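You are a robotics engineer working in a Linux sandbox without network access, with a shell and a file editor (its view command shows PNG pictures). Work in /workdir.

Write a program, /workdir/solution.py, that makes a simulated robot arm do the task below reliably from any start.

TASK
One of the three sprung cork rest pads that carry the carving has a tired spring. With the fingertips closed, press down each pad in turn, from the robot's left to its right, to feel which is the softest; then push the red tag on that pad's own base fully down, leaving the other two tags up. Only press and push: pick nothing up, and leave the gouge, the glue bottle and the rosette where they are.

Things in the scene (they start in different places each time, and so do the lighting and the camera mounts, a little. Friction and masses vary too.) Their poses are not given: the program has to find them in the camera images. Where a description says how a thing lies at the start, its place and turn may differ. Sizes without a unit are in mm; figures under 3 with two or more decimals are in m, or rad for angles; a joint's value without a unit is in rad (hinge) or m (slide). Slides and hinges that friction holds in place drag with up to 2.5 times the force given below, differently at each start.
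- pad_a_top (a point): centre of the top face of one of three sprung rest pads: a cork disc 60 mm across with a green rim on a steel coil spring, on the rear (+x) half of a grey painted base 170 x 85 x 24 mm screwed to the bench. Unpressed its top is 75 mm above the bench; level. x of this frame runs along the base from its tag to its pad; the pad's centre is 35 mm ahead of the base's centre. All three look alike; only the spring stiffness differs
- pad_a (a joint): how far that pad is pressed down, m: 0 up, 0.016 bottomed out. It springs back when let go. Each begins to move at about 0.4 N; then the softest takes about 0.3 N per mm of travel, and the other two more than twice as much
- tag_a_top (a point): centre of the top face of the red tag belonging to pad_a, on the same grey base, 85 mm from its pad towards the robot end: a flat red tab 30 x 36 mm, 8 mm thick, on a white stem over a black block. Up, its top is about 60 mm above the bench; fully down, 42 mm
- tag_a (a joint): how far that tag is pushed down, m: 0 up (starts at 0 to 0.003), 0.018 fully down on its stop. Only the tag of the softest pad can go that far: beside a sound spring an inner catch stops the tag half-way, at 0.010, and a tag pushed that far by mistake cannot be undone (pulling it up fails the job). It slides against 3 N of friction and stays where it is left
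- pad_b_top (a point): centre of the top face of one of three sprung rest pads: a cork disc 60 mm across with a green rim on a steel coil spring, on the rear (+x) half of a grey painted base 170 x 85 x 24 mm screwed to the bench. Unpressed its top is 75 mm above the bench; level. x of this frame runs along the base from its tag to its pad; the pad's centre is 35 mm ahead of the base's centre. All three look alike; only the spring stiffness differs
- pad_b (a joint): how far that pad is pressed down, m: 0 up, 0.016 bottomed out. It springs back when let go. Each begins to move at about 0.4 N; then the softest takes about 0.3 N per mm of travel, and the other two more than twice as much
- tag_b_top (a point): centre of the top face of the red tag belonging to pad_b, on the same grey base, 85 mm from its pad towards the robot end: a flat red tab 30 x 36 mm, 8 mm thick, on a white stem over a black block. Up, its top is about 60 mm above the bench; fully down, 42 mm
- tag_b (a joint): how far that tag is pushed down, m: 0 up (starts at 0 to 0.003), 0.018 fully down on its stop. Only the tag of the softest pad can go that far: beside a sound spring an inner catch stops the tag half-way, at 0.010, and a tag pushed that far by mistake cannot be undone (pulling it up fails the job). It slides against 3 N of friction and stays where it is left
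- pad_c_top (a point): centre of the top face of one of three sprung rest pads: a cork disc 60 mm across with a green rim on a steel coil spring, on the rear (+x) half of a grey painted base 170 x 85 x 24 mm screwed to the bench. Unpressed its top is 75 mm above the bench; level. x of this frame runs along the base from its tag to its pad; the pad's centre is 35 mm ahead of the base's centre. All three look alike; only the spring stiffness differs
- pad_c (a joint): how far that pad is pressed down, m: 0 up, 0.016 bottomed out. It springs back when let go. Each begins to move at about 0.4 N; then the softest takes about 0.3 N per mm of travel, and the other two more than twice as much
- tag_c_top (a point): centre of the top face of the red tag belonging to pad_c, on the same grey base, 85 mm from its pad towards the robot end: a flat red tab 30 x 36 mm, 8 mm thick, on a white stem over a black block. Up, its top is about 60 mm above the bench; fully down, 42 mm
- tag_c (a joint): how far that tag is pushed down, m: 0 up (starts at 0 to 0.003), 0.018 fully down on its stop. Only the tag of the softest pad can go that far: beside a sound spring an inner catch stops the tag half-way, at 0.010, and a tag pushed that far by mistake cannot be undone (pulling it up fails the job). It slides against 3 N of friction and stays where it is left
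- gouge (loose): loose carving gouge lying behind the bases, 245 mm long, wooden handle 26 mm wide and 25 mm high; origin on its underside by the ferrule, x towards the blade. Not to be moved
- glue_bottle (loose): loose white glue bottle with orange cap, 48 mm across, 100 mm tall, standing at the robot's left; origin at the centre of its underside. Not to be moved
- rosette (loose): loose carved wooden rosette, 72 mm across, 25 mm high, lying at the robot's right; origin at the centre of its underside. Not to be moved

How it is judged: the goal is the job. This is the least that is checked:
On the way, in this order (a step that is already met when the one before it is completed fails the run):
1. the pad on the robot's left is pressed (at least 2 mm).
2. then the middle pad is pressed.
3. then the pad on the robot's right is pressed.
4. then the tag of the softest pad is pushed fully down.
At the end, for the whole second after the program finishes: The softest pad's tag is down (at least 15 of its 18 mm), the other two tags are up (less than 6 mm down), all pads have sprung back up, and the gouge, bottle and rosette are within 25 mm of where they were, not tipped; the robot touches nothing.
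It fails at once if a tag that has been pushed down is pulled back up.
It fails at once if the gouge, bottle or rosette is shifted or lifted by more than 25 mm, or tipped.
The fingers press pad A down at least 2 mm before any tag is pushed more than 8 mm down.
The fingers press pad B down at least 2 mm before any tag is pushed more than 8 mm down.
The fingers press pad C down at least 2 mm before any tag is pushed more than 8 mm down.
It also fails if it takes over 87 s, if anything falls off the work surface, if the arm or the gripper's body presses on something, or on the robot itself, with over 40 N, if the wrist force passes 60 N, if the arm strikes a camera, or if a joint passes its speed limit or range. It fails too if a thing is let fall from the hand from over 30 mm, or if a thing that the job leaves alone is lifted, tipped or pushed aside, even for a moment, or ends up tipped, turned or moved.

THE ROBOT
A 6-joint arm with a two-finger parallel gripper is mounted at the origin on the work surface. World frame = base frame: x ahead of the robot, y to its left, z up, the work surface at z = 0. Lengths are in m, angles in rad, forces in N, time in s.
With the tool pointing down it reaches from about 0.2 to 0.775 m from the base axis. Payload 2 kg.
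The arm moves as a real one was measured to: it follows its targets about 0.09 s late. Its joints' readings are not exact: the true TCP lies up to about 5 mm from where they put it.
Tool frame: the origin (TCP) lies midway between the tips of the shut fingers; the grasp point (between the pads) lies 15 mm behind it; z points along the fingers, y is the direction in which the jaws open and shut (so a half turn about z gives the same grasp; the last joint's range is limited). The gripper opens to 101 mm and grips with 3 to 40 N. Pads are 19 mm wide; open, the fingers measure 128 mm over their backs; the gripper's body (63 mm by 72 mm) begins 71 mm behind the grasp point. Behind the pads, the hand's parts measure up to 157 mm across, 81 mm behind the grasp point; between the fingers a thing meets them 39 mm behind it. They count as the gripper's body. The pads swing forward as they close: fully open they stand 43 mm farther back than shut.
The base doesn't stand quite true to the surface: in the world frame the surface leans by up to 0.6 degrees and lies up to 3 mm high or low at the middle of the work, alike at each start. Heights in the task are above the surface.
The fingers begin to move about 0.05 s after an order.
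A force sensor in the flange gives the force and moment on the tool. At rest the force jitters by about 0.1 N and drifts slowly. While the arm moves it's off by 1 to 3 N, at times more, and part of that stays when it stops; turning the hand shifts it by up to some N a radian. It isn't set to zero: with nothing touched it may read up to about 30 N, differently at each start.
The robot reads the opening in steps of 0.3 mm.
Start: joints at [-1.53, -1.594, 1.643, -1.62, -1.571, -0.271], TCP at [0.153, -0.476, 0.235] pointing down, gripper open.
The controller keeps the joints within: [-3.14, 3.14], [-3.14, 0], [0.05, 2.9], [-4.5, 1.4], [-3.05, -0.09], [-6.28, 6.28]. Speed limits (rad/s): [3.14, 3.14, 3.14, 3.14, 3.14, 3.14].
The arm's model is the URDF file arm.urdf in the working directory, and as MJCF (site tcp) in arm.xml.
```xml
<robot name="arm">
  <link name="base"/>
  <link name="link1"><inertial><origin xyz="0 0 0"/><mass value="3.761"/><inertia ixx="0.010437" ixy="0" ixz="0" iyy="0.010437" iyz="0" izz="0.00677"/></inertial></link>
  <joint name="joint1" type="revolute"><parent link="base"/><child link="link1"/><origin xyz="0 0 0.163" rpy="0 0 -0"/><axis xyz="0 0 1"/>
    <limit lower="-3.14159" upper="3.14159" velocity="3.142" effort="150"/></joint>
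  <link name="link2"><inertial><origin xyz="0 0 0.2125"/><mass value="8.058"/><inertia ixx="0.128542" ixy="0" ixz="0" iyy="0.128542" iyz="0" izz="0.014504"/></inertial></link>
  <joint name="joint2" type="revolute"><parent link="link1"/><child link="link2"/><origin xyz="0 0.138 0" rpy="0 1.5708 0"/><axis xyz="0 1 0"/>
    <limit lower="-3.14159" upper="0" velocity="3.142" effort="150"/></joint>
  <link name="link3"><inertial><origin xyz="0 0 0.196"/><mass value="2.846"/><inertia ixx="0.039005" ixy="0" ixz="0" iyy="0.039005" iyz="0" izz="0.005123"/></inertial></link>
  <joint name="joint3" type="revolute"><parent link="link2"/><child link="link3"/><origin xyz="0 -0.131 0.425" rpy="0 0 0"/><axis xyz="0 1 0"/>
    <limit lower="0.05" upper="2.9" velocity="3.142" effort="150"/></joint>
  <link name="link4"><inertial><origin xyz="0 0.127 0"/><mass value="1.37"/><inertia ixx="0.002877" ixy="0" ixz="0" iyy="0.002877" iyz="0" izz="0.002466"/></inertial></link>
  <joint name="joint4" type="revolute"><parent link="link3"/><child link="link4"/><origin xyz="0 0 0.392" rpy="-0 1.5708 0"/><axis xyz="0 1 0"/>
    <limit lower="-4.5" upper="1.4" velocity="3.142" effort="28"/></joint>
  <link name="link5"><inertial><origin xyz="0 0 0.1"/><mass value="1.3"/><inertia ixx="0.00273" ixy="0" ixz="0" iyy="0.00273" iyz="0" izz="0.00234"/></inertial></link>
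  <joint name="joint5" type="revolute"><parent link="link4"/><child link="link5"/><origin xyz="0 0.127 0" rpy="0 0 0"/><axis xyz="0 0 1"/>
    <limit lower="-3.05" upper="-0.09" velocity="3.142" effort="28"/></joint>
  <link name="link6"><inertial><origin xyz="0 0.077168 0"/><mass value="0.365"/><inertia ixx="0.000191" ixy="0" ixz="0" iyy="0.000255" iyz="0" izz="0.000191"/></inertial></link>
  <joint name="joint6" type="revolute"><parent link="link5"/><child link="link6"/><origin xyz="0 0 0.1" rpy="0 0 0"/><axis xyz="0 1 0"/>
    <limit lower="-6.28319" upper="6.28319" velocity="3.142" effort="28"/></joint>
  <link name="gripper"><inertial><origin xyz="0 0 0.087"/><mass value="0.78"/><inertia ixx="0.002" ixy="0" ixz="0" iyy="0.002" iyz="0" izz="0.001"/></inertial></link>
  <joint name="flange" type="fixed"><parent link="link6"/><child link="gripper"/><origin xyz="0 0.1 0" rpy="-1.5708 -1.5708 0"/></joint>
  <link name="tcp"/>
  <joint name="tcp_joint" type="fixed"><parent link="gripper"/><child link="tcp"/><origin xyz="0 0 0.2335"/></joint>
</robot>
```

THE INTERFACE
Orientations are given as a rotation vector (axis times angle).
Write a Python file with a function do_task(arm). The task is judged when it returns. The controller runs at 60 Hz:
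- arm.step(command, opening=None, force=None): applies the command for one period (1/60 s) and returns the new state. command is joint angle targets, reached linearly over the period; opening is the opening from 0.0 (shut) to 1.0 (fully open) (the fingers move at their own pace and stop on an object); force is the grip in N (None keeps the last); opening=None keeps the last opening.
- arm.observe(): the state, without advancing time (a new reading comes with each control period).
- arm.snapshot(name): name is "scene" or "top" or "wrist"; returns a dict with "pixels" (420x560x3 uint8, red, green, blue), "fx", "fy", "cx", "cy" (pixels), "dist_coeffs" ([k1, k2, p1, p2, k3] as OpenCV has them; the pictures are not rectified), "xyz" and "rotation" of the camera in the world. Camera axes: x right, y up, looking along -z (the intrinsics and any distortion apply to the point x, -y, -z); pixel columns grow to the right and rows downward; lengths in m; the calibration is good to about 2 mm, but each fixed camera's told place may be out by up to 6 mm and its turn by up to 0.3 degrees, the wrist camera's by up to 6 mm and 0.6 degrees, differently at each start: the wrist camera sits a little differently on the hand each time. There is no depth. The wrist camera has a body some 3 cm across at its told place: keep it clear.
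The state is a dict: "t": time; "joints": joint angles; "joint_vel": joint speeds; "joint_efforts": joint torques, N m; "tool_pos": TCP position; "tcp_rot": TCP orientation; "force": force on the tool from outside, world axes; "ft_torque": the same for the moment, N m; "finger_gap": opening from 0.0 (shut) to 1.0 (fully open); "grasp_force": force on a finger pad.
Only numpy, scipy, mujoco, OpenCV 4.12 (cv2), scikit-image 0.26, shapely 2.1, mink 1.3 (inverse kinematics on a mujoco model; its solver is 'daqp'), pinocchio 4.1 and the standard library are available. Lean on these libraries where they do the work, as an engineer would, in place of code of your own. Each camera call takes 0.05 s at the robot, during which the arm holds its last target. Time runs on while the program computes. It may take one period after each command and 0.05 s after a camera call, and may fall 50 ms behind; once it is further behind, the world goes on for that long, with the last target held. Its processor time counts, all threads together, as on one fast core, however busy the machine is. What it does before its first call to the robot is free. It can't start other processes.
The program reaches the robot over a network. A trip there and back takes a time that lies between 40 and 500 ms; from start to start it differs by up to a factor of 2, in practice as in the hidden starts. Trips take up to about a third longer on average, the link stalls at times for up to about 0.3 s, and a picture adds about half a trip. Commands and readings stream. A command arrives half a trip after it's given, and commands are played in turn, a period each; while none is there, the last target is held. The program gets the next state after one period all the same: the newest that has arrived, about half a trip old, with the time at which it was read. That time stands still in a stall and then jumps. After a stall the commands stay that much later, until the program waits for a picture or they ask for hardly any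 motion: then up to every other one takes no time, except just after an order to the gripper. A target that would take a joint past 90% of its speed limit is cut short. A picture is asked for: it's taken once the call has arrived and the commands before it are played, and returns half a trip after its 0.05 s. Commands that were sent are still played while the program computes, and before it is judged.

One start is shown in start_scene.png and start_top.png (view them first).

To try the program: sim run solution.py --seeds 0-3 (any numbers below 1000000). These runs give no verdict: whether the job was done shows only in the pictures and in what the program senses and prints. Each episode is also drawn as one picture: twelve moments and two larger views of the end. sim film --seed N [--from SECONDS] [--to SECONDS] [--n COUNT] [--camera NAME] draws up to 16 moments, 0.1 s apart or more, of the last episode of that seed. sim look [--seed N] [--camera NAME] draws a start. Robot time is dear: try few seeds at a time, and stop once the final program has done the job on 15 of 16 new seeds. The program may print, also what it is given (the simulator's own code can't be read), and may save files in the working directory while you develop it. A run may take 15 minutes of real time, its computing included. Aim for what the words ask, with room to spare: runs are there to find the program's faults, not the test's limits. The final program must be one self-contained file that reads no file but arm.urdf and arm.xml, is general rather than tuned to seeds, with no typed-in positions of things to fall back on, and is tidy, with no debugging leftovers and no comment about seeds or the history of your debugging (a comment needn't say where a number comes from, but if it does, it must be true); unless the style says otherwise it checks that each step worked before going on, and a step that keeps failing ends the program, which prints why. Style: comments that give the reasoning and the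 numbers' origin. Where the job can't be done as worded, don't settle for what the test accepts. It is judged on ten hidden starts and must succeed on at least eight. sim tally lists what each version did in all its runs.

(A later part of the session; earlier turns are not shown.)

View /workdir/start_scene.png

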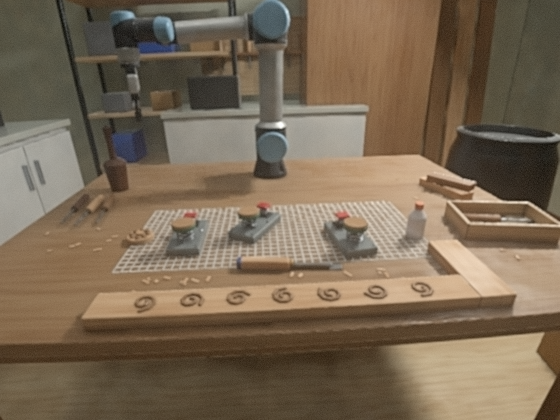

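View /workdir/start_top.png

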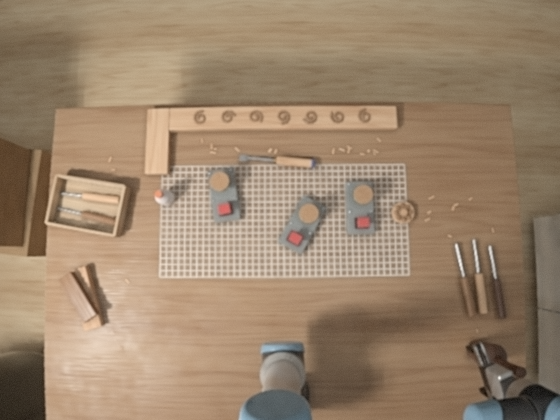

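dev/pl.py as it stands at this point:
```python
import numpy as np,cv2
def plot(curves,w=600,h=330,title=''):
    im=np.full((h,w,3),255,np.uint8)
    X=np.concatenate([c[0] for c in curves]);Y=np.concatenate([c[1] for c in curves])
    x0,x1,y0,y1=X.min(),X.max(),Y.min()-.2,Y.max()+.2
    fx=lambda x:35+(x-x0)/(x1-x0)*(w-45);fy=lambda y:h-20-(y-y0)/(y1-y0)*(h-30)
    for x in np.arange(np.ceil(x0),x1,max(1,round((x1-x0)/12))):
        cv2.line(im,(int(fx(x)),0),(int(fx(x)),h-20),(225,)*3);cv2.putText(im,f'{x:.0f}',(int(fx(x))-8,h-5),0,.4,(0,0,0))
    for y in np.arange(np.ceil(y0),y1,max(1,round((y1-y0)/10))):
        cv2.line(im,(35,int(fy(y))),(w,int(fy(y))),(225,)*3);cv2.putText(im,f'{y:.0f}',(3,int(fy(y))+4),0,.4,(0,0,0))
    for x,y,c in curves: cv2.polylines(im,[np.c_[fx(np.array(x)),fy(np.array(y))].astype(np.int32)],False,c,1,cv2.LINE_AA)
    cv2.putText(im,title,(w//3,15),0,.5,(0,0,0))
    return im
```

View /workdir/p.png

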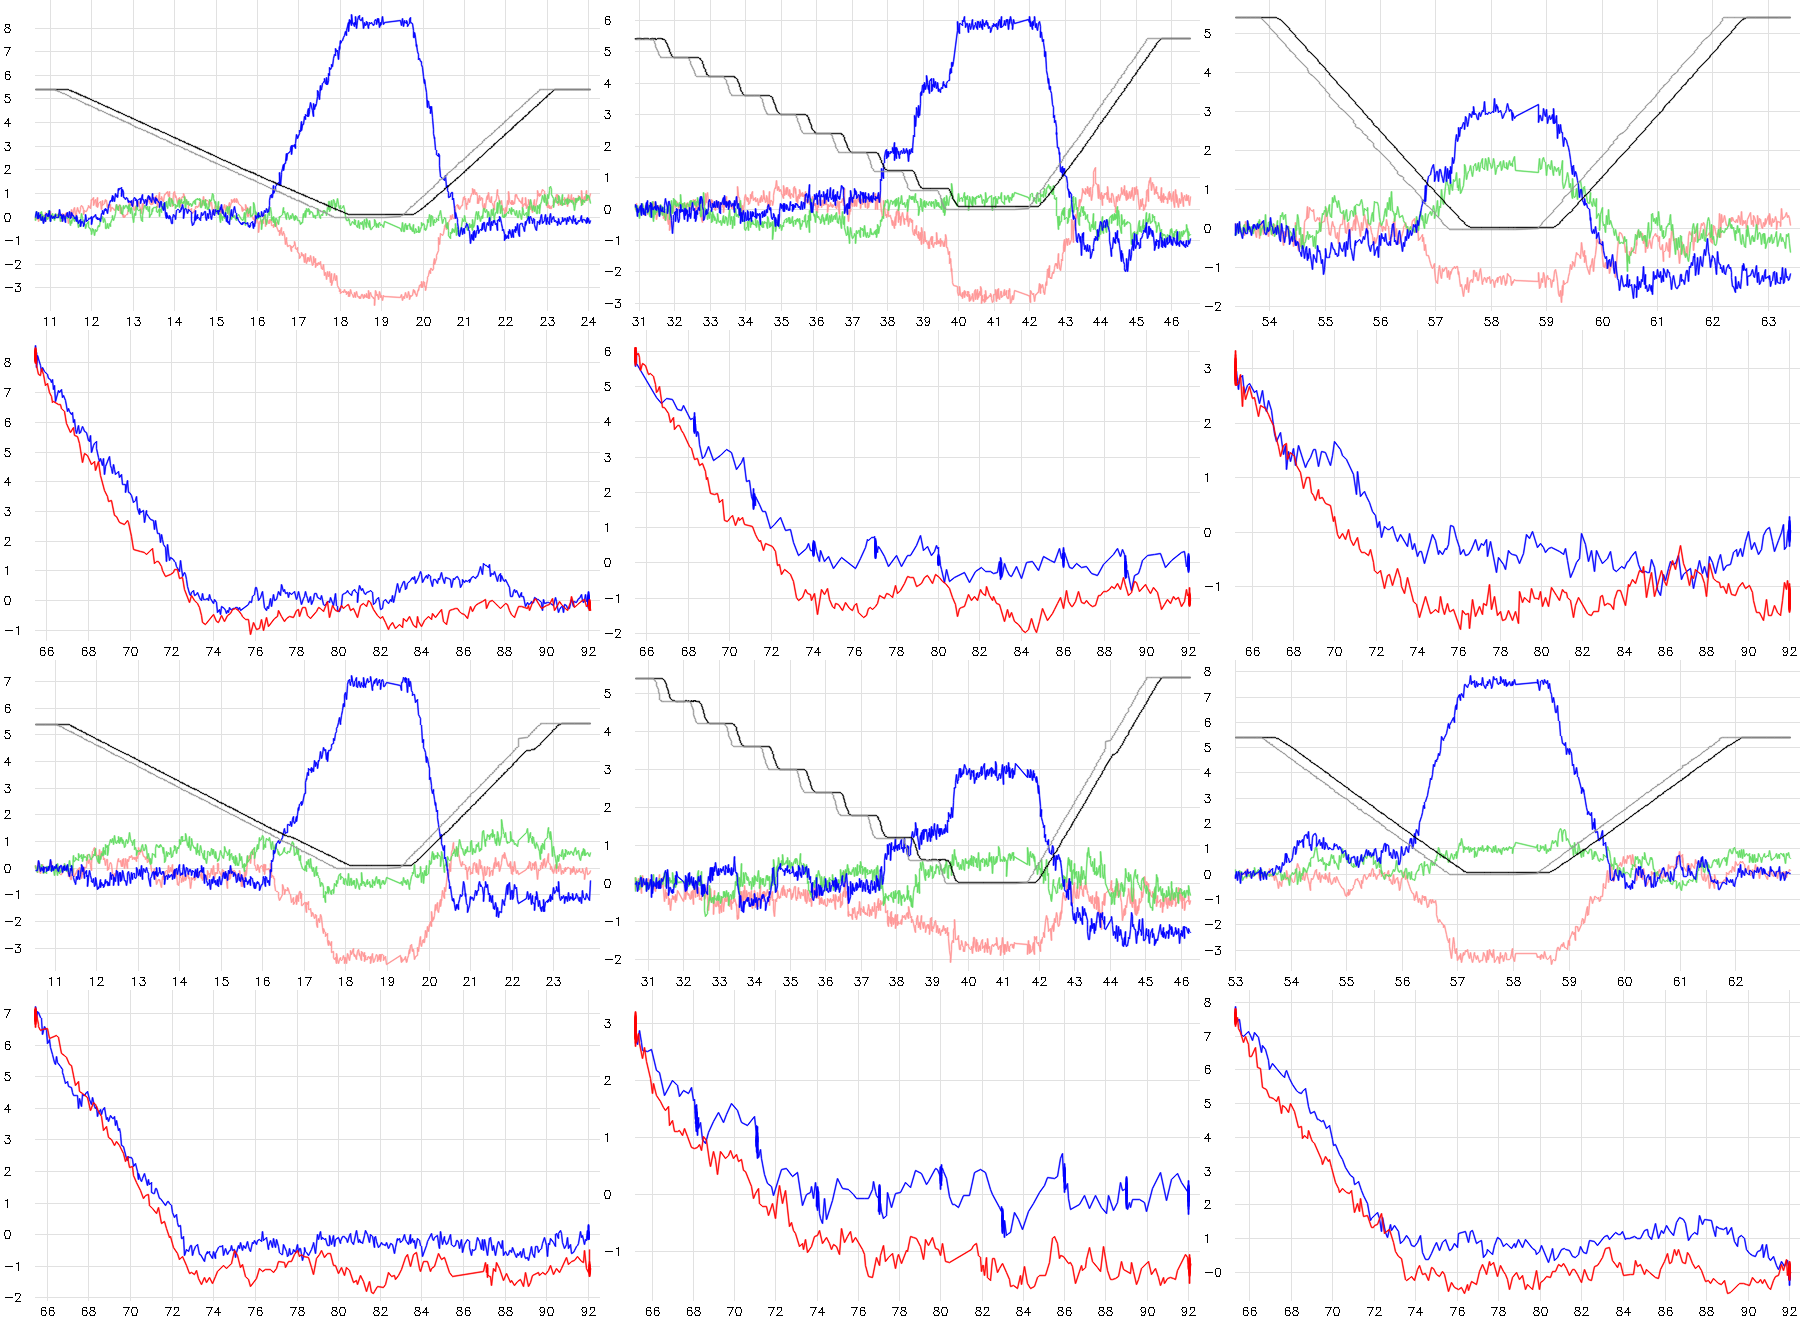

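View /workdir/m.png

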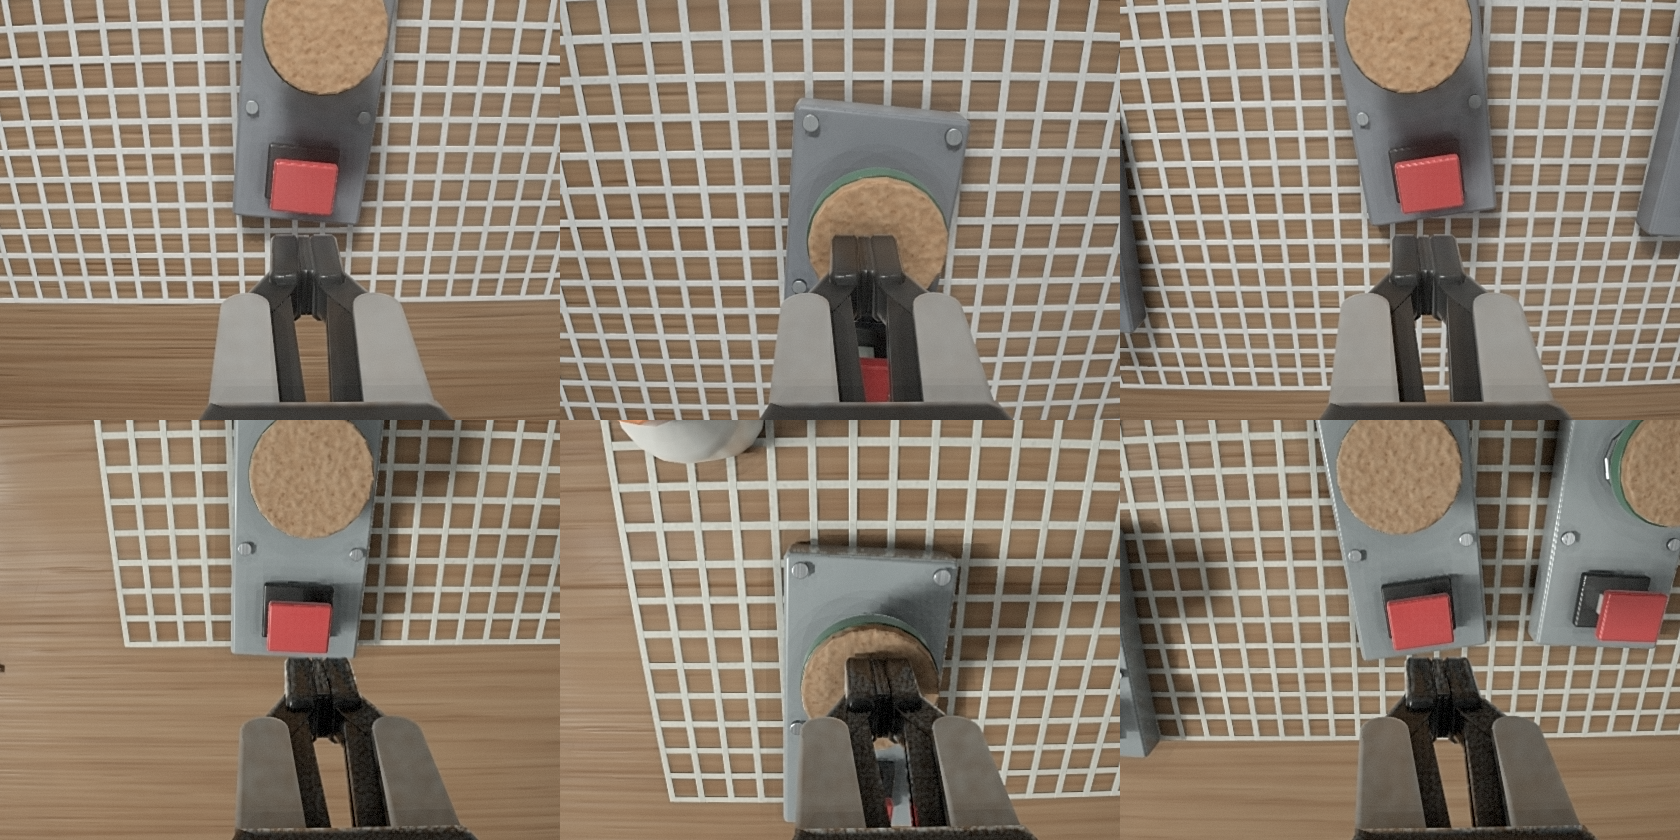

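```bash
cd /workdir; cat > dev/p2.py <<'E'
import pickle,numpy as np
for n in (5,6):
    sh,L,M=pickle.load(open(f'dev/e1_{n}.pkl','rb'))
    for a,b in M:
        l=L[a:b];P=np.array([s['tool_pos']-s['cmd'] for s in l])*1e3;F=np.array([s['force'] for s in l]);F-=F[:25].mean(0)
        c=np.array([s['cmd'][2] for s in l]);k=np.where(c==c.min())[0][-20:]
        print(P[:25].mean(0).round(2),P[:25].std(0).round(3),P[k].mean(0).round(2),F[k].mean(0).round(1),P[-10:].mean(0).round(2),l[0]['finger_gap'],l[0]['grasp_force'])
E
python3 dev/p2.py
```

```text
[0. 0. 0.] [0.    0.003 0.001] [ 0.03 -0.01  0.44] [-3.4 -0.3  8.2] [0. 0. 0.] -0.0 0.0
[ 0.   -0.    0.01] [0.003 0.003 0.005] [ 0.05 -0.04  0.46] [-2.7  0.3  5.9] [0.   0.   0.01] -0.0 0.0
[0. 0. 0.] [0.003 0.003 0.002] [-0.01 -0.02  0.25] [-1.3  1.6  3. ] [ 0. -0.  0.] -0.0 0.0
[0. 0. 0.] [0.003 0.003 0.004] [0.05 0.   0.42] [-3.4 -0.5  6.9] [0. 0. 0.] -0.0 0.0
[0.   0.   0.01] [0.002 0.003 0.003] [ 0.03 -0.02  0.17] [-1.7  0.7  3. ] [0.   0.   0.01] -0.0 0.0
[0.   0.   0.01] [0.002 0.002 0.003] [ 0.03 -0.03  0.37] [-3.3  1.   7.6] [0.   0.   0.01] -0.0 0.0
```

```bash
cd /workdir; cat > solution.py <<'E'
"""Find the rest pad with the tired spring by feel, and push its tag down.

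1. The top camera finds the three red tags and the cork pad that goes with each.
2. The shut fingertips press the pads from left to right. A spring law fitted to force
   against height gives each pad's stiffness and the height of its top.
3. The wrist camera centres the hand over the softest pad's tag, which is pushed until its
   stop is felt. A second picture confirms that it stayed down.

Lengths are in m, forces in N, times in s.
"""
from dataclasses import dataclass, field

import cv2
import mink
import mujoco
import numpy as np
from scipy.spatial.transform import Rotation
from scipy.stats import binned_statistic

# From the task description.
RATE = 60
REACH = 0.775
PAD_TOP = 0.075
PAD_RADIUS = 0.030
PAD_PRELOAD = 0.4
TAG_TOP = 0.0585            # 60 mm, less the mean of the 0 to 3 mm that a tag starts down
TAG_STOP = 0.042
TAG_AREA = 0.030 * 0.036
TAG_TO_PAD = 0.085
HEIGHT_DOUBT = 0.012        # bench height 3 mm + its lean 4 mm + joint readings 5 mm

# Fingers down, wrist camera on the far side: from there it sees a tag below the fingertips.
HAND_DOWN = mink.SO3.from_x_radians(np.pi)
TRAVEL_HEIGHT = 0.135       # clears the 100 mm bottle, the tallest thing near the bases

PRESS_DEPTH = 0.012         # long enough for a good slope, 4 mm short of bottoming out
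PRESS_SPEED = 0.008         # at this speed the force reading was seen to wander about 0.5 N
CONTACT_FORCE = 1.8         # well over that wander; the softest pad gives it 5 mm down
FIRM_FORCE = 12.0           # over a tag's worst friction (7.5 N) plus the sensor's error (3 N)
CLEAR_RATIO = 1.45          # sound springs are over twice as stiff: about halfway, as a ratio
TRIES = 2


class Failure(Exception):
    """A step did not work, so the job cannot go on."""


@dataclass
class Base:
    """One base with its pad and tag."""
    tag: np.ndarray                             # x, y
    pad: np.ndarray                             # x, y
    name: str = ""
    top: float = PAD_TOP                        # TCP height on touching the pad, once felt
    slopes: list = field(default_factory=list)  # N/m, one for each press

    @property
    def stiffness(self):
        return np.mean(self.slopes)

    def height(self, above_bench):
        """TCP height of a level on this base. The felt pad top cancels bench and arm errors."""
        return self.top - PAD_TOP + above_bench


# ---------------------------------------------------------------- seeing

class View:
    """A picture with its camera's calibration."""

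    def __init__(self, shot):
        self.matrix = np.array([[shot["fx"], 0, shot["cx"]], [0, shot["fy"], shot["cy"]], [0, 0, 1]])
        self.distortion = np.asarray(shot["dist_coeffs"], float)
        self.xyz = np.asarray(shot["xyz"], float)
        self.axes = Rotation.from_rotvec(shot["rotation"]).as_matrix() @ np.diag([1, -1, -1])
        r, g, b = cv2.split(cv2.GaussianBlur(shot["pixels"].astype(np.float32), (0, 0), 0.7))
        brightness = r + g + b + 30             # the constant damps noise in dark pixels
        # In wood, cork and orange, green lies about midway between red and blue; not so in red.
        self.redness = (r - 2 * g + b) / brightness
        self.redness -= np.median(self.redness[::4, ::4])   # removes the light's tint
        self.warmth = (r - b) / brightness

    def to_plane(self, pixels, z):
        """World x, y at which the pixels' rays meet the level z."""
        flat = cv2.undistortPoints(pixels.astype(float), self.matrix, self.distortion)
        rays = cv2.convertPointsToHomogeneous(flat)[:, 0] @ self.axes.T
        return self.xyz[:2] + rays[:, :2] * (z - self.xyz[2]) / rays[:, 2:]

    def warmth_at(self, xy, z):
        """Warmth of the colour seen at the world points xy (..., 2) on the level z."""
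        points = (np.insert(xy.reshape(-1, 2), 2, z, axis=1) - self.xyz) @ self.axes
        pixels = cv2.projectPoints(points, np.zeros(3), np.zeros(3), self.matrix, self.distortion)[0]
        values = cv2.remap(self.warmth, pixels.astype(np.float32), None, cv2.INTER_LINEAR)
        return values.reshape(xy.shape[:-1])


def circle(radius, count):
    angles = np.linspace(0, 2 * np.pi, count, endpoint=False)
    return radius * np.c_[np.cos(angles), np.sin(angles)]


def find_tags(view, z):
    """Centres of the red patches that have about a tag's area if they lie at the level z."""
    mask = (view.redness > 0.11).astype(np.uint8)           # a little under half a tag's redness
    centres = []
    for outline in cv2.findContours(mask, cv2.RETR_EXTERNAL, cv2.CHAIN_APPROX_NONE)[0]:
        moments = cv2.moments(view.to_plane(outline, z).astype(np.float32))
        if 0.4 < moments["m00"] / TAG_AREA < 2.2:           # wide: blur changes a small patch a lot
            centres.append(np.array([moments["m10"], moments["m01"]]) / moments["m00"])
    return centres


def find_pad(view, tag):
    """The place 85 mm beyond a tag that looks most like a cork disc on grey, and its contrast."""
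    offsets = circle(TAG_TO_PAD, 180)
    centres = tag + offsets[offsets[:, 0] > 0]
    inside = view.warmth_at(centres[:, None] + circle(0.7 * PAD_RADIUS, 24), PAD_TOP)
    outside = view.warmth_at(centres[:, None] + circle(1.25 * PAD_RADIUS, 24), PAD_TOP)
    contrast = (inside - outside).mean(axis=1)
    return centres[contrast.argmax()], contrast.max()


def find_bases(robot):
    """The three bases, from the robot's left to its right."""
    for _ in range(TRIES):
        view = robot.look("top")
        bases = []
        for tag in find_tags(view, TAG_TOP):
            pad, contrast = find_pad(view, tag)
            if contrast > 0.04 and np.linalg.norm(tag) < REACH:     # real pads show about 0.1
                bases.append(Base(tag, pad))
        if len(bases) == 3:
            bases.sort(key=lambda base: -base.pad[1])
            for base, name in zip(bases, ("left", "middle", "right")):
                base.name = name
            return bases
    raise Failure(f"the top camera shows {len(bases)} bases instead of three")


def locate_tag(robot, base):
    """The wrist view, and where the base's tag lies in it if taken to be at its up level."""
    for _ in range(TRIES):
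        view = robot.look("wrist")
        for centre in find_tags(view, base.height(TAG_TOP)):
            if np.linalg.norm(centre - base.tag) < 0.04:    # under half a base's width
                return view, centre
    raise Failure(f"the wrist camera does not show the {base.name} tag")


# ---------------------------------------------------------------- moving

class Robot:
    """Straight moves and force-watched strokes of the TCP."""

    def __init__(self, arm):
        self.config = mink.Configuration(mujoco.MjModel.from_xml_path("arm.xml"))
        self.task = mink.FrameTask("tcp", "site", position_cost=1.0, orientation_cost=1.0)
        self.arm = arm
        self.state = arm.observe()
        self.config.update(np.array(self.state["joints"]))
        pose = self.config.get_transform_frame_to_world("tcp", "site")
        self.target, self.turn = pose.translation(), pose.rotation()

    @property
    def z(self):
        """Height of the TCP in the newest reading."""
        return self.state["tool_pos"][2]

    def step(self, opening=None):
        self.state = self.arm.step(self.config.q, opening)

    def command(self, target, turn):
        """Aim the TCP at a pose for one period."""
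        self.task.set_target(mink.SE3.from_rotation_and_translation(turn, target))
        joints = self.config.q
        for _ in range(20):
            if np.linalg.norm(self.task.compute_error(self.config)) < 1e-6:
                self.target, self.turn = target, turn
                self.step()
                return
            change = mink.solve_ik(self.config, [self.task], 1.0, "daqp", damping=1e-9)
            self.config.integrate_inplace(change, 1.0)
        self.config.update(joints)
        raise Failure(f"the arm cannot reach {target.round(3)}")

    def move(self, xy, z, turn=None):
        """Move in a straight line with a minimum-jerk profile."""
        start, start_turn = self.target, self.turn
        shift = np.append(xy, z) - start
        twist = np.zeros(3) if turn is None else turn.minus(start_turn)
        length = np.linalg.norm(shift)
        # Mean speeds of at most 0.3 m/s and 0.6 rad/s; the root keeps acceleration under 1 m/s^2.
        seconds = max(length / 0.3, np.linalg.norm(twist) / 0.6, np.sqrt(6 * length))
        for u in np.linspace(0, 1, int(seconds * RATE) + 2)[1:]:
            share = u ** 3 * (10 - 15 * u + 6 * u ** 2)
            self.command(start + share * shift, start_turn.plus(share * twist))

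    def rise(self):
        self.move(self.target[:2], max(self.target[2], TRAVEL_HEIGHT))

    def settle(self):
        """Wait until the readings, which come late, show the arm at its target."""
        for _ in range(3 * RATE):
            self.step()
            if np.linalg.norm(self.state["tool_pos"] - self.target) < 0.0003:
                return
        raise Failure("the arm did not arrive at its target")

    def look(self, camera):
        self.settle()
        return View(self.arm.snapshot(camera))

    def rest_force(self):
        """The vertical force reading with nothing touched; the sensor is not zeroed."""
        self.settle()
        readings = []
        for _ in range(10):
            self.step()
            readings.append(self.state["force"][2])
        return np.mean(readings)

    def descend(self, floor, speed, lead):
        """Go straight down until the target is at floor, yielding (height, force) each period.

        The target stays within lead of the newest reported height. The arm was measured to
        push 12 to 20 N for each mm that it is held back, so lead bounds both the overshoot
        and the force, however late the readings are.
        """
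        waited = 0
        while self.target[2] > floor:
            z = min(self.target[2], max(floor, self.target[2] - speed / RATE, self.z - lead))
            waited = waited + 1 if self.target[2] - z < 0.25 * speed / RATE else 0
            if waited > 2 * RATE:
                raise Failure("the hand is held up on its way down")
            self.command(np.append(self.target[:2], z), self.turn)
            yield self.z, self.state["force"][2]

    def ascend(self, ceiling, speed):
        """Go straight up until the target is at ceiling, yielding (height, force) each period."""
        while self.target[2] < ceiling:
            self.command(self.target + [0, 0, speed / RATE], self.turn)
            yield self.z, self.state["force"][2]


def shut_and_approach(robot, base):
    """Bring the shut fingers from the start pose to a place high above the base's pad."""
    # Rise first: a mallet stands near the start pose, and the fingers lengthen as they shut.
    robot.move(robot.target[:2], robot.target[2] + 0.06)
    robot.step(opening=0.0)
    robot.move(base.pad, TRAVEL_HEIGHT + 0.08, HAND_DOWN)
    if robot.state["finger_gap"] > 0.02:
        raise Failure("the fingers did not shut")


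# ---------------------------------------------------------------- feeling the pads

def recent_force(trace):
    """The newest force in a list of (height, force), free of single spikes."""
    return np.median([force for _, force in trace[-5:]])


def fit_spring(strokes):
    """Fit force = offset + (preload + slope * depth, once in contact); return top and slope.

    Each stroke has its own offset, since the sensor's error depends on the way the arm moves.
    The model is linear for a given top, so every likely top is tried and the best one kept.
    """
    tops = PAD_TOP + np.arange(-HEIGHT_DOUBT, HEIGHT_DOUBT, 0.0002)
    depths, forces = [], []
    for stroke in strokes:
        # Averaging by height keeps pauses and repeated readings from outweighing the rest.
        z, force = np.transpose(stroke)
        z, force = binned_statistic(z, [z, force], bins=int(np.ptp(z) / 0.0003) + 1).statistic
        z, force = z[np.isfinite(z)], force[np.isfinite(z)]
        depth = np.maximum(tops[:, None] - z, 0)
        force = force - PAD_PRELOAD * (depth > 0)
        depths.append(depth - depth.mean(axis=1, keepdims=True))
        forces.append(force - force.mean(axis=1, keepdims=True))
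    depth, force = np.hstack(depths), np.hstack(forces)
    slopes = np.maximum((depth * force).sum(axis=1), 0) / ((depth ** 2).sum(axis=1) + 1e-12)
    best = ((force - slopes[:, None] * depth) ** 2).sum(axis=1).argmin()
    return tops[best], slopes[best]


def press_in(robot):
    """Go down until a pad is PRESS_DEPTH in or pushes back firmly; return the trace."""
    zero = robot.rest_force()
    trace = []
    for z, force in robot.descend(PAD_TOP - HEIGHT_DOUBT - PRESS_DEPTH, PRESS_SPEED, lead=0.004):
        trace.append((z, force))
        top, slope = fit_spring([trace])
        touching = PAD_PRELOAD + slope * (top - z) > CONTACT_FORCE
        deep_enough = touching and top - robot.target[2] > PRESS_DEPTH
        if deep_enough or recent_force(trace) - zero > FIRM_FORCE:
            break
    return trace


def feel_pad(robot, base):
    """Press a pad, let it up again, and record its stiffness and height."""
    robot.move(base.pad, TRAVEL_HEIGHT)
    for _ in range(TRIES):
        # Both strokes include some free travel, which shows the fit the sensor's offset.
        robot.move(base.pad, PAD_TOP + HEIGHT_DOUBT + 0.002)
        down = press_in(robot)
        up = list(robot.ascend(robot.target[2] + PRESS_DEPTH + 0.010, PRESS_SPEED))
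        top, slope = fit_spring([down, up])
        depth = top - min(z for z, _ in up)
        print(f"{base.name} pad: top at {top * 1000:.1f} mm, pressed {depth * 1000:.1f} mm, "
              f"{slope / 1000:.2f} N/mm")
        # It must have gone well in, and have pushed back on the way up with at least half
        # the softest spring's rate, which shows that it followed the fingers up.
        if depth > 0.005 and fit_spring([up])[1] > 150:
            base.top = top
            base.slopes.append(slope)
            robot.rise()
            return
    raise Failure(f"no spring was felt under the {base.name} pad")


def find_softest(robot, bases):
    """Feel the pads in order. A wrong tag cannot be undone, so the answer must be clear."""
    for _ in range(TRIES):
        for base in bases:
            feel_pad(robot, base)
        softest, second, _ = sorted(bases, key=lambda base: base.stiffness)
        if second.stiffness > CLEAR_RATIO * softest.stiffness:
            return softest
    raise Failure("no pad is clearly softer than the other two")


# ---------------------------------------------------------------- pushing the tag

def push_to_stop(robot, stop):
    """Push down to a firm resistance expected near the height stop; return where it was met."""
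    zero = robot.rest_force()
    trace = []
    # Briskly for most of the way, then creeping, so as to meet the hard stop gently.
    for floor, speed, lead in ((stop + 0.002, 0.006, 0.002), (stop - 0.006, 0.0012, 0.0015)):
        for sample in robot.descend(floor, speed, lead):
            trace.append(sample)
            if recent_force(trace) - zero > FIRM_FORCE:
                return robot.z
    raise Failure("the tag's stop was not felt")


def tag_drop(robot, base):
    """How far the tag has sunk since it was located, from its parallax in the slanted view."""
    view, apparent = locate_tag(robot, base)
    camera = view.xyz[:2]
    stretch = np.linalg.norm(base.tag - camera) / np.linalg.norm(apparent - camera)
    return (stretch - 1) * (view.xyz[2] - base.height(TAG_TOP))


def push_tag(robot, base):
    """Push the base's tag onto its stop, and check by feel and by sight that it is there."""
    viewpoint = base.tag    # both pictures are taken from here, so the camera's errors cancel
    robot.move(viewpoint, TRAVEL_HEIGHT)
    _, base.tag = locate_tag(robot, base)
    stop = base.height(TAG_STOP)
    for _ in range(TRIES):
        robot.move(base.tag, base.height(TAG_TOP) + 0.006)
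        short = push_to_stop(robot, stop) - stop
        robot.rise()
        robot.move(viewpoint, TRAVEL_HEIGHT)
        drop = tag_drop(robot, base)
        print(f"{base.name} tag: stop felt {short * 1000:+.1f} mm from its expected height, "
              f"seen to have sunk {drop * 1000:.1f} mm")
        # The catch is 8 mm above the stop and allows 7 to 10 mm of travel instead of 15 to 18;
        # both limits lie between the two cases.
        if short < 0.003 and drop > 0.012:
            return
    raise Failure(f"the {base.name} tag did not go fully down")


def do_task(arm):
    robot = Robot(arm)
    try:
        bases = find_bases(robot)
        shut_and_approach(robot, bases[0])
        softest = find_softest(robot, bases)
        push_tag(robot, softest)
        print(f"Done: the {softest.name} pad is the softest and its tag is down.")
    except Failure as reason:
        print(f"Stopped: {reason}.")
        robot.rise()
E
sim run solution.py --seeds 2-5
```

```text
seed 2: ran (41.87 s)
  peaks (forces smoothed over 0.04 s; joint_speed as a share of its limit): {'wrist_N': 19.74, 'joint_speed': 0.49}
  printed:
    left pad: top at 72.2 mm, pressed 11.0 mm, 0.78 N/mm
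    middle pad: top at 70.2 mm, pressed 11.5 mm, 0.44 N/mm
    right pad: top at 73.2 mm, pressed 10.9 mm, 1.05 N/mm
    middle tag: stop felt +2.7 mm from its expected height, seen to have sunk 17.2 mm
    Done: the middle pad is the softest and its tag is down.
seed 3: ran (42.37 s)
  peaks (forces smoothed over 0.04 s; joint_speed as a share of its limit): {'wrist_N': 18.71, 'joint_speed': 0.46}
  printed:
    left pad: top at 72.6 mm, pressed 11.0 mm, 1.03 N/mm
    middle pad: top at 73.2 mm, pressed 11.4 mm, 0.77 N/mm
    right pad: top at 73.2 mm, pressed 11.1 mm, 0.32 N/mm
    right tag: stop felt +0.5 mm from its expected height, seen to have sunk 15.5 mm
    Done: the right pad is the softest and its tag is down.
seed 4: ran (42.76 s)
  peaks (forces smoothed over 0.04 s; joint_speed as a share of its limit): {'wrist_N': 19.2, 'joint_speed': 0.44}
  printed:
    left pad: top at 72.0 mm, pressed 11.5 mm, 0.79 N/mm
    middle pad: top at 73.2 mm, pressed 11.2 mm, 0.34 N/mm
    right pad: top at 73.8 mm, pressed 10.8 mm, 1.06 N/mm
    middle tag: stop felt +0.2 mm from its expected height, seen to have sunk 14.2 mm
    Done: the middle pad is the softest and its tag is down.
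seed 5: ran (44.67 s)
  peaks (forces smoothed over 0.04 s; joint_speed as a share of its limit): {'wrist_N': 17.62, 'joint_speed': 0.51}
  printed:
    left pad: top at 72.2 mm, pressed 11.4 mm, 0.38 N/mm
    middle pad: top at 72.8 mm, pressed 11.1 mm, 1.03 N/mm
    right pad: top at 73.6 mm, pressed 10.8 mm, 0.76 N/mm
    left tag: stop felt +0.0 mm from its expected height, seen to have sunk 13.8 mm
    Done: the left pad is the softest and its tag is down.
seed 2 drawn, picture: /workdir/pics/film_7_2.png
seed 3 drawn, picture: /workdir/pics/film_7_3.png
seed 4 drawn, picture: /workdir/pics/film_7_4.png
seed 5 drawn, picture: /workdir/pics/film_7_5.png
4 run
```

```bash
cd /workdir; cat > dev/tail.py <<'E'

import pickle,os
_shots=[];_fits=[];_vi=View.__init__;_fs=fit_spring;_do=do_task
def _v(self,s): _shots.append(s);_vi(self,s)
View.__init__=_v
def fit_spring(s):
    if len(s)>1:_fits.append(list(s))
    return _fs(s)
def do_task(arm):
    _do(arm); n=f'dev/r_{len(os.listdir("dev"))}.pkl';print(n)
    pickle.dump((_shots,_fits),open(n,'wb'))
E
cat solution.py dev/tail.py > dev/e2.py; sim run dev/e2.py --seeds 2; sim run dev/e2.py --seeds 5
cat > dev/p3.py <<'E'
import pickle,glob
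from pl import *
rows=[];ims=[]
for n in sorted(glob.glob('dev/r_*.pkl')):
    sh,F=pickle.load(open(n,'rb'))
    rows.append(np.hstack([plot([(np.array(s)[:,0]*1e3,np.array(s)[:,1],c) for s,c in zip(f,[(255,0,0),(0,0,255)])]) for f in F]))
    ims+=[cv2.resize(s['pixels'][130:280,235:385,::-1],None,fx=3,fy=3) for s in sh[1:3]]
cv2.imwrite('p.png',np.vstack(rows+[np.hstack(ims)]))
E
python3 dev/p3.py
```

View /workdir/p.png

View /workdir/pics/film_7_5.png

```text
seed 2: ran (41.87 s)
  peaks (forces smoothed over 0.04 s; joint_speed as a share of its limit): {'wrist_N': 19.74, 'joint_speed': 0.49}
  printed:
    left pad: top at 72.2 mm, pressed 11.0 mm, 0.78 N/mm
    middle pad: top at 70.2 mm, pressed 11.5 mm, 0.44 N/mm
    right pad: top at 73.2 mm, pressed 10.9 mm, 1.05 N/mm
    middle tag: stop felt +2.7 mm from its expected height, seen to have sunk 17.2 mm
    Done: the middle pad is the softest and its tag is down.
    dev/r_12.pkl
seed 2 drawn, picture: /workdir/pics/film_8_2.png
1 run
seed 5: ran (44.67 s)
  peaks (forces smoothed over 0.04 s; joint_speed as a share of its limit): {'wrist_N': 17.62, 'joint_speed': 0.51}
  printed:
    left pad: top at 72.2 mm, pressed 11.4 mm, 0.38 N/mm
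    middle pad: top at 72.8 mm, pressed 11.1 mm, 1.03 N/mm
    right pad: top at 73.6 mm, pressed 10.8 mm, 0.76 N/mm
    left tag: stop felt +0.0 mm from its expected height, seen to have sunk 13.8 mm
    Done: the left pad is the softest and its tag is down.
    dev/r_13.pkl
seed 5 drawn, picture: /workdir/pics/film_9_5.png
1 run
```

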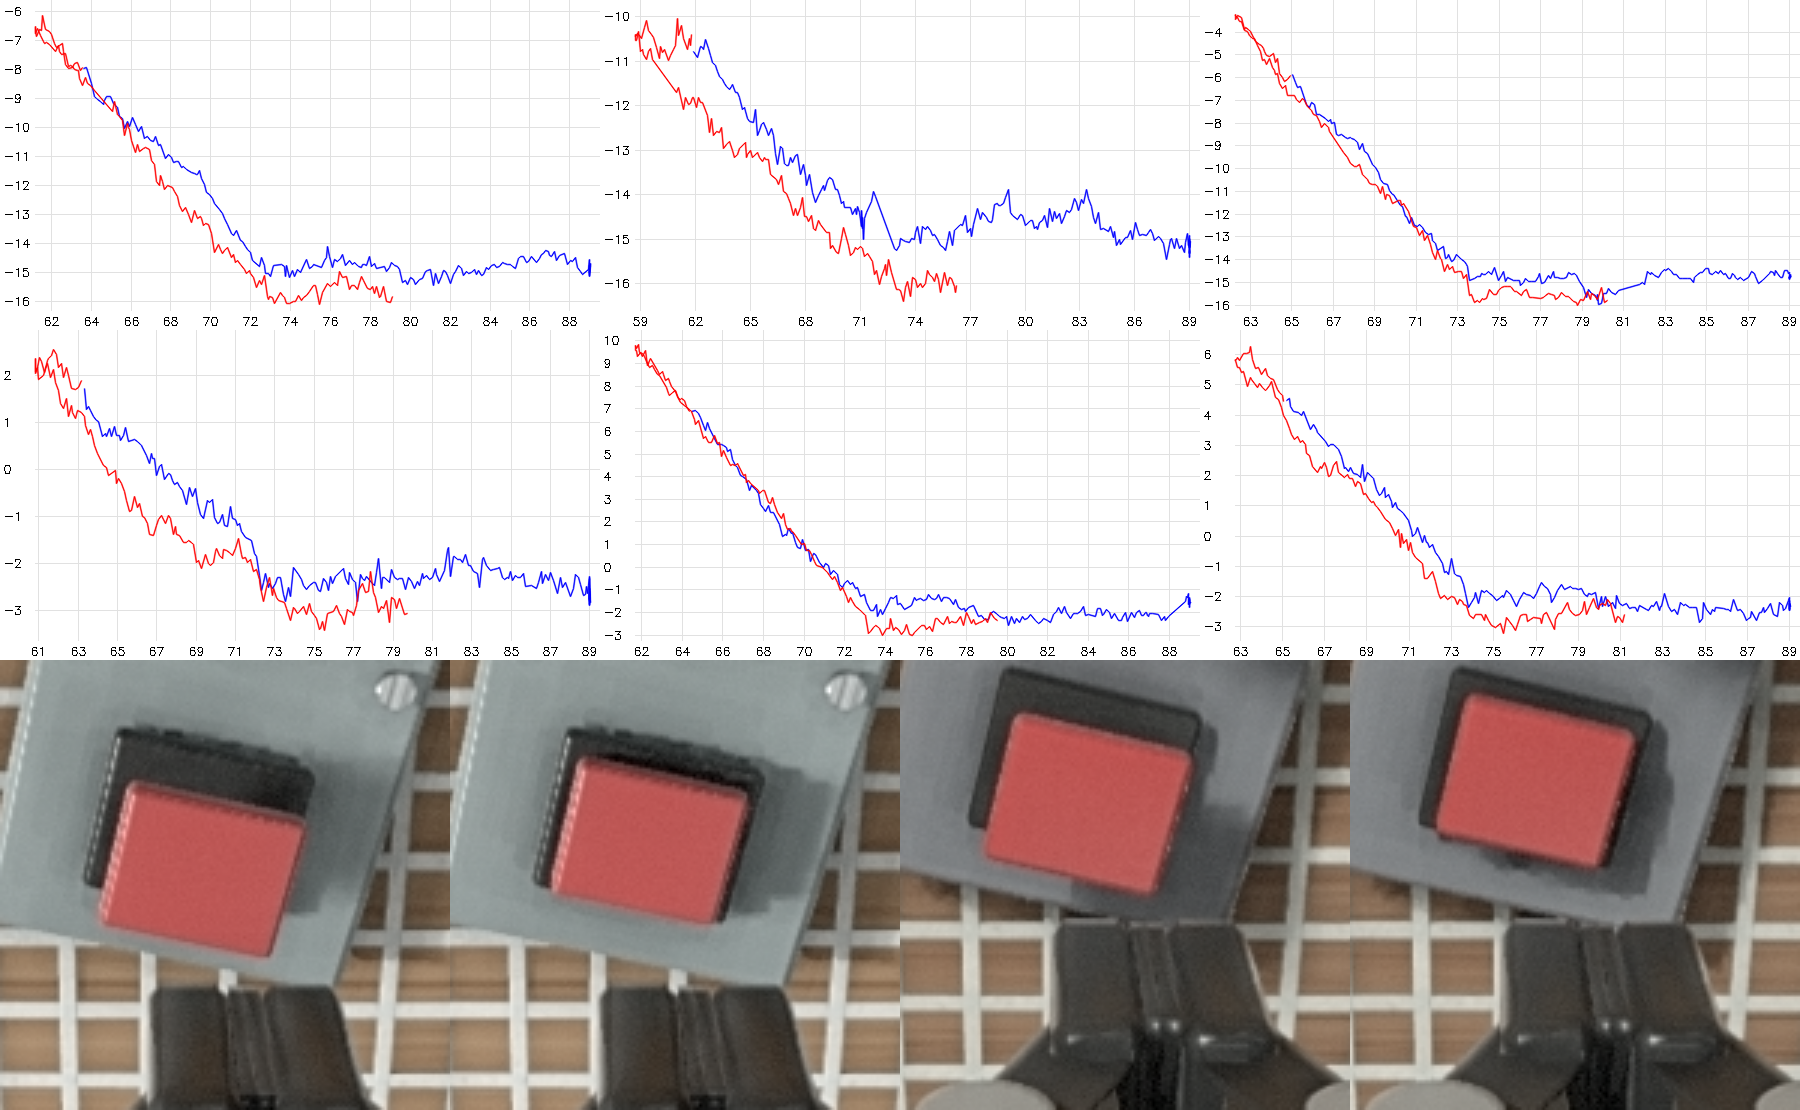

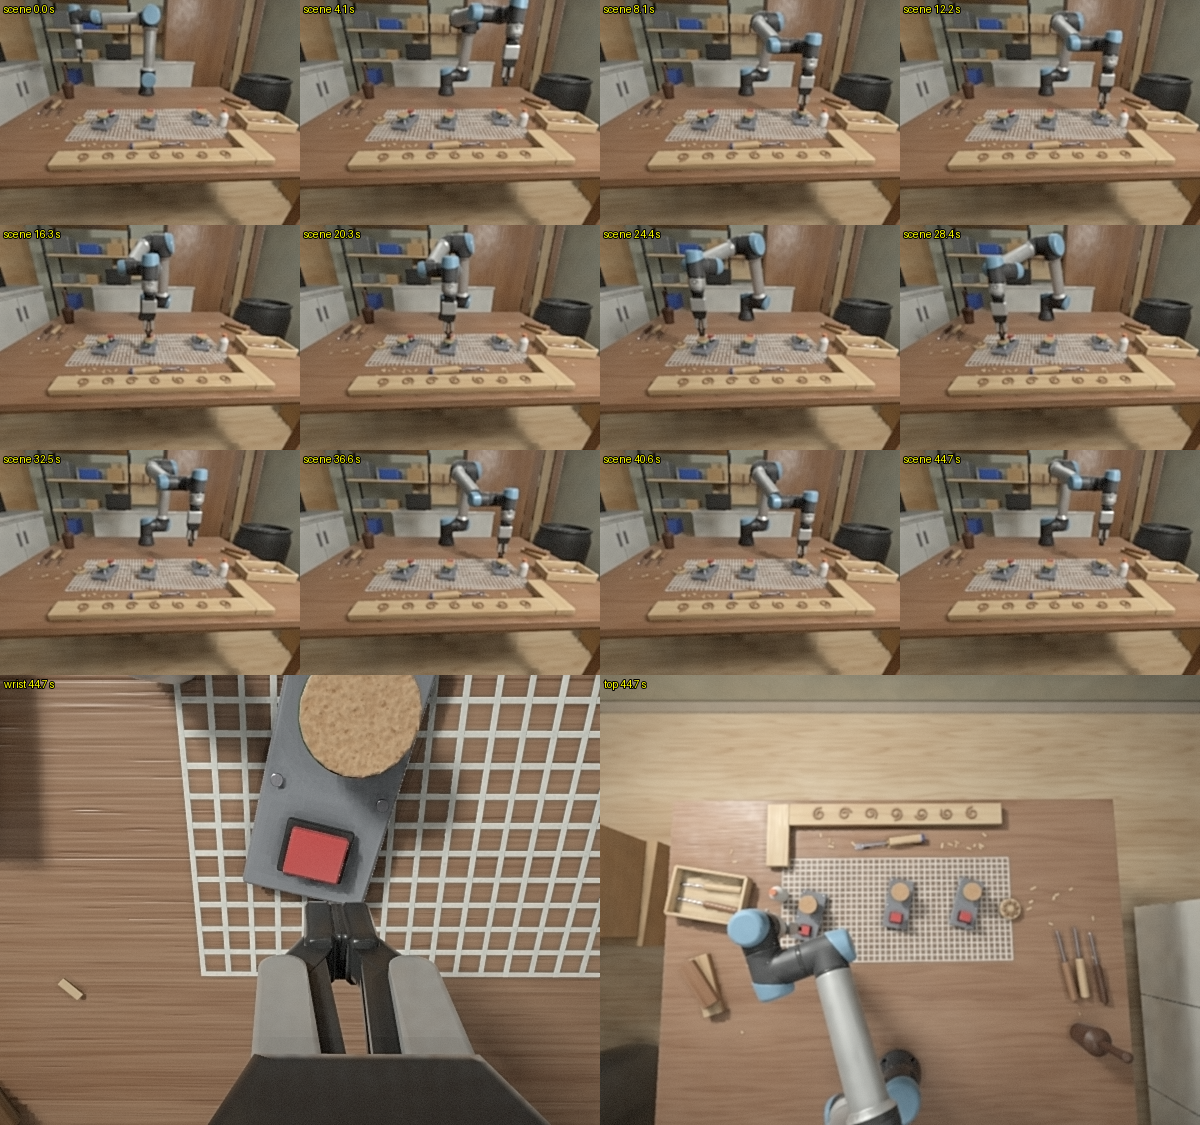

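```bash
cd /workdir; cat > dev/ed.py <<'E'
s=open('solution.py').read()
def rep(a,b):
    global s
    assert s.count(a)==1,a
    s=s.replace(a,b)
rep('''PRESS_DEPTH = 0.012         # long enough for a good slope, 4 mm short of bottoming out
''','''PRESS_DEPTH = 0.010         # long enough for a good slope, 6 mm short of bottoming out
FREE_TRAVEL = 0.008         # above a pad; it shows the fit the sensor's offset
''')
rep('''PAD_PRELOAD = 0.4
''','''PAD_PRELOAD = 0.4
SOFT_RATE = 300.0           # N/m; a sound spring has more than twice this
''')
rep('''    top: float = PAD_TOP                        # TCP height on touching the pad, once felt
    slopes: list = field(default_factory=list)  # N/m, one for each press

    @property
    def stiffness(self):
        return np.mean(self.slopes)
''','''    top: float = PAD_TOP                        # TCP height on touching the pad, once felt
    stiffness: float = np.nan                   # N/m, once felt
    strokes: list = field(default_factory=list)  # the force traces of all its presses
''')
rep('''        """Go straight up until the target is at ceiling, yielding (height, force) each period."""
        while self.target[2] < ceiling:
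            self.command(self.target + [0, 0, speed / RATE], self.turn)
''','''        """Go straight up until the readings pass ceiling, yielding (height, force) each period."""
        while self.z < ceiling:
            if self.target[2] > ceiling + 2 * speed:
                raise Failure("the hand lags 2 s behind on its way up")
            self.command(self.target + [0, 0, speed / RATE], self.turn)
''')
a=s.index('def feel_pad');b=s.index('def find_softest')
s=s[:a]+'''def press(robot, base):
    """Press the pad under the fingers and let it up again; update its stiffness and height."""
    for _ in range(TRIES):
        start = base.top + FREE_TRAVEL if base.strokes else PAD_TOP + HEIGHT_DOUBT + 0.002
        robot.move(base.pad, start)
        trace = press_in(robot)
        trace += robot.ascend(robot.target[2] + PRESS_DEPTH + FREE_TRAVEL, PRESS_SPEED)
        lowest = np.argmin([z for z, _ in trace])
        down, up = trace[:lowest + 1], trace[lowest:]
        depth = fit_spring([down, up])[0] - trace[lowest][0]
        # It must have gone well in, and have pushed back like a spring on the way up,
        # which shows that it followed the fingers.
        if depth > 0.005 and fit_spring([up])[1] > SOFT_RATE / 2:
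            base.strokes += [down, up]
            base.top, base.stiffness = fit_spring(base.strokes)
            print(f"{base.name} pad: pressed {depth * 1000:.1f} mm, "
                  f"top at {base.top * 1000:.1f} mm, {base.stiffness / 1000:.2f} N/mm")
            return
    raise Failure(f"no spring was felt under the {base.name} pad")


def feel_pad(robot, base):
    robot.move(base.pad, TRAVEL_HEIGHT)
    press(robot, base)
    if base.stiffness < 2 * SOFT_RATE:
        press(robot, base)      # the sensor's wander matters most on a weak spring, so average
    robot.rise()


'''+s[b:]
rep('''    viewpoint = base.tag    # both pictures are taken from here, so the camera's errors cancel
''','''    # Both pictures are taken from one place, so that the camera's errors cancel. It lies a
    # little short of the tag, so that the fingertips do not hide its near edge.
    viewpoint = base.tag - [0.012, 0]
''')
open('solution.py','w').write(s)
E
python3 dev/ed.py; sim run solution.py --seeds 100-103
```

```text
seed 100: ran (49.95 s)
  peaks (forces smoothed over 0.04 s; joint_speed as a share of its limit): {'wrist_N': 19.65, 'joint_speed': 0.56}
  printed:
    left pad: pressed 8.6 mm, top at 71.2 mm, 0.36 N/mm
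    left pad: pressed 9.1 mm, top at 71.4 mm, 0.36 N/mm
    middle pad: pressed 9.7 mm, top at 73.4 mm, 0.96 N/mm
    right pad: pressed 8.8 mm, top at 73.6 mm, 0.72 N/mm
    left tag: stop felt +1.4 mm from its expected height, seen to have sunk 16.1 mm
    Done: the left pad is the softest and its tag is down.
seed 101: ran (48.23 s)
  peaks (forces smoothed over 0.04 s; joint_speed as a share of its limit): {'wrist_N': 22.65, 'joint_speed': 0.48}
  printed:
    left pad: pressed 8.9 mm, top at 71.6 mm, 1.09 N/mm
    middle pad: pressed 8.9 mm, top at 73.2 mm, 0.32 N/mm
    middle pad: pressed 6.5 mm, top at 73.4 mm, 0.32 N/mm
    right pad: pressed 8.9 mm, top at 73.8 mm, 0.73 N/mm
    middle tag: stop felt +0.3 mm from its expected height, seen to have sunk 15.0 mm
    Done: the middle pad is the softest and its tag is down.
seed 102: ran (2.51 s)
  peaks (forces smoothed over 0.04 s; joint_speed as a share of its limit): {'wrist_N': 0.03, 'joint_speed': 0.0}
  printed:
    Stopped: the top camera shows 2 bases instead of three.
seed 103: ran (48.08 s)
  peaks (forces smoothed over 0.04 s; joint_speed as a share of its limit): {'wrist_N': 25.06, 'joint_speed': 0.48}
  printed:
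    left pad: pressed 9.5 mm, top at 73.0 mm, 0.33 N/mm
    left pad: pressed 9.7 mm, top at 73.2 mm, 0.32 N/mm
    middle pad: pressed 9.0 mm, top at 73.0 mm, 1.01 N/mm
    right pad: pressed 8.9 mm, top at 72.8 mm, 0.86 N/mm
    left tag: stop felt +0.5 mm from its expected height, seen to have sunk 15.6 mm
    Done: the left pad is the softest and its tag is down.
seed 100 drawn, picture: /workdir/pics/film_13_100.png
seed 101 drawn, picture: /workdir/pics/film_13_101.png
seed 102 drawn, picture: /workdir/pics/film_13_102.png
seed 103 drawn, picture: /workdir/pics/film_13_103.png
4 run
```

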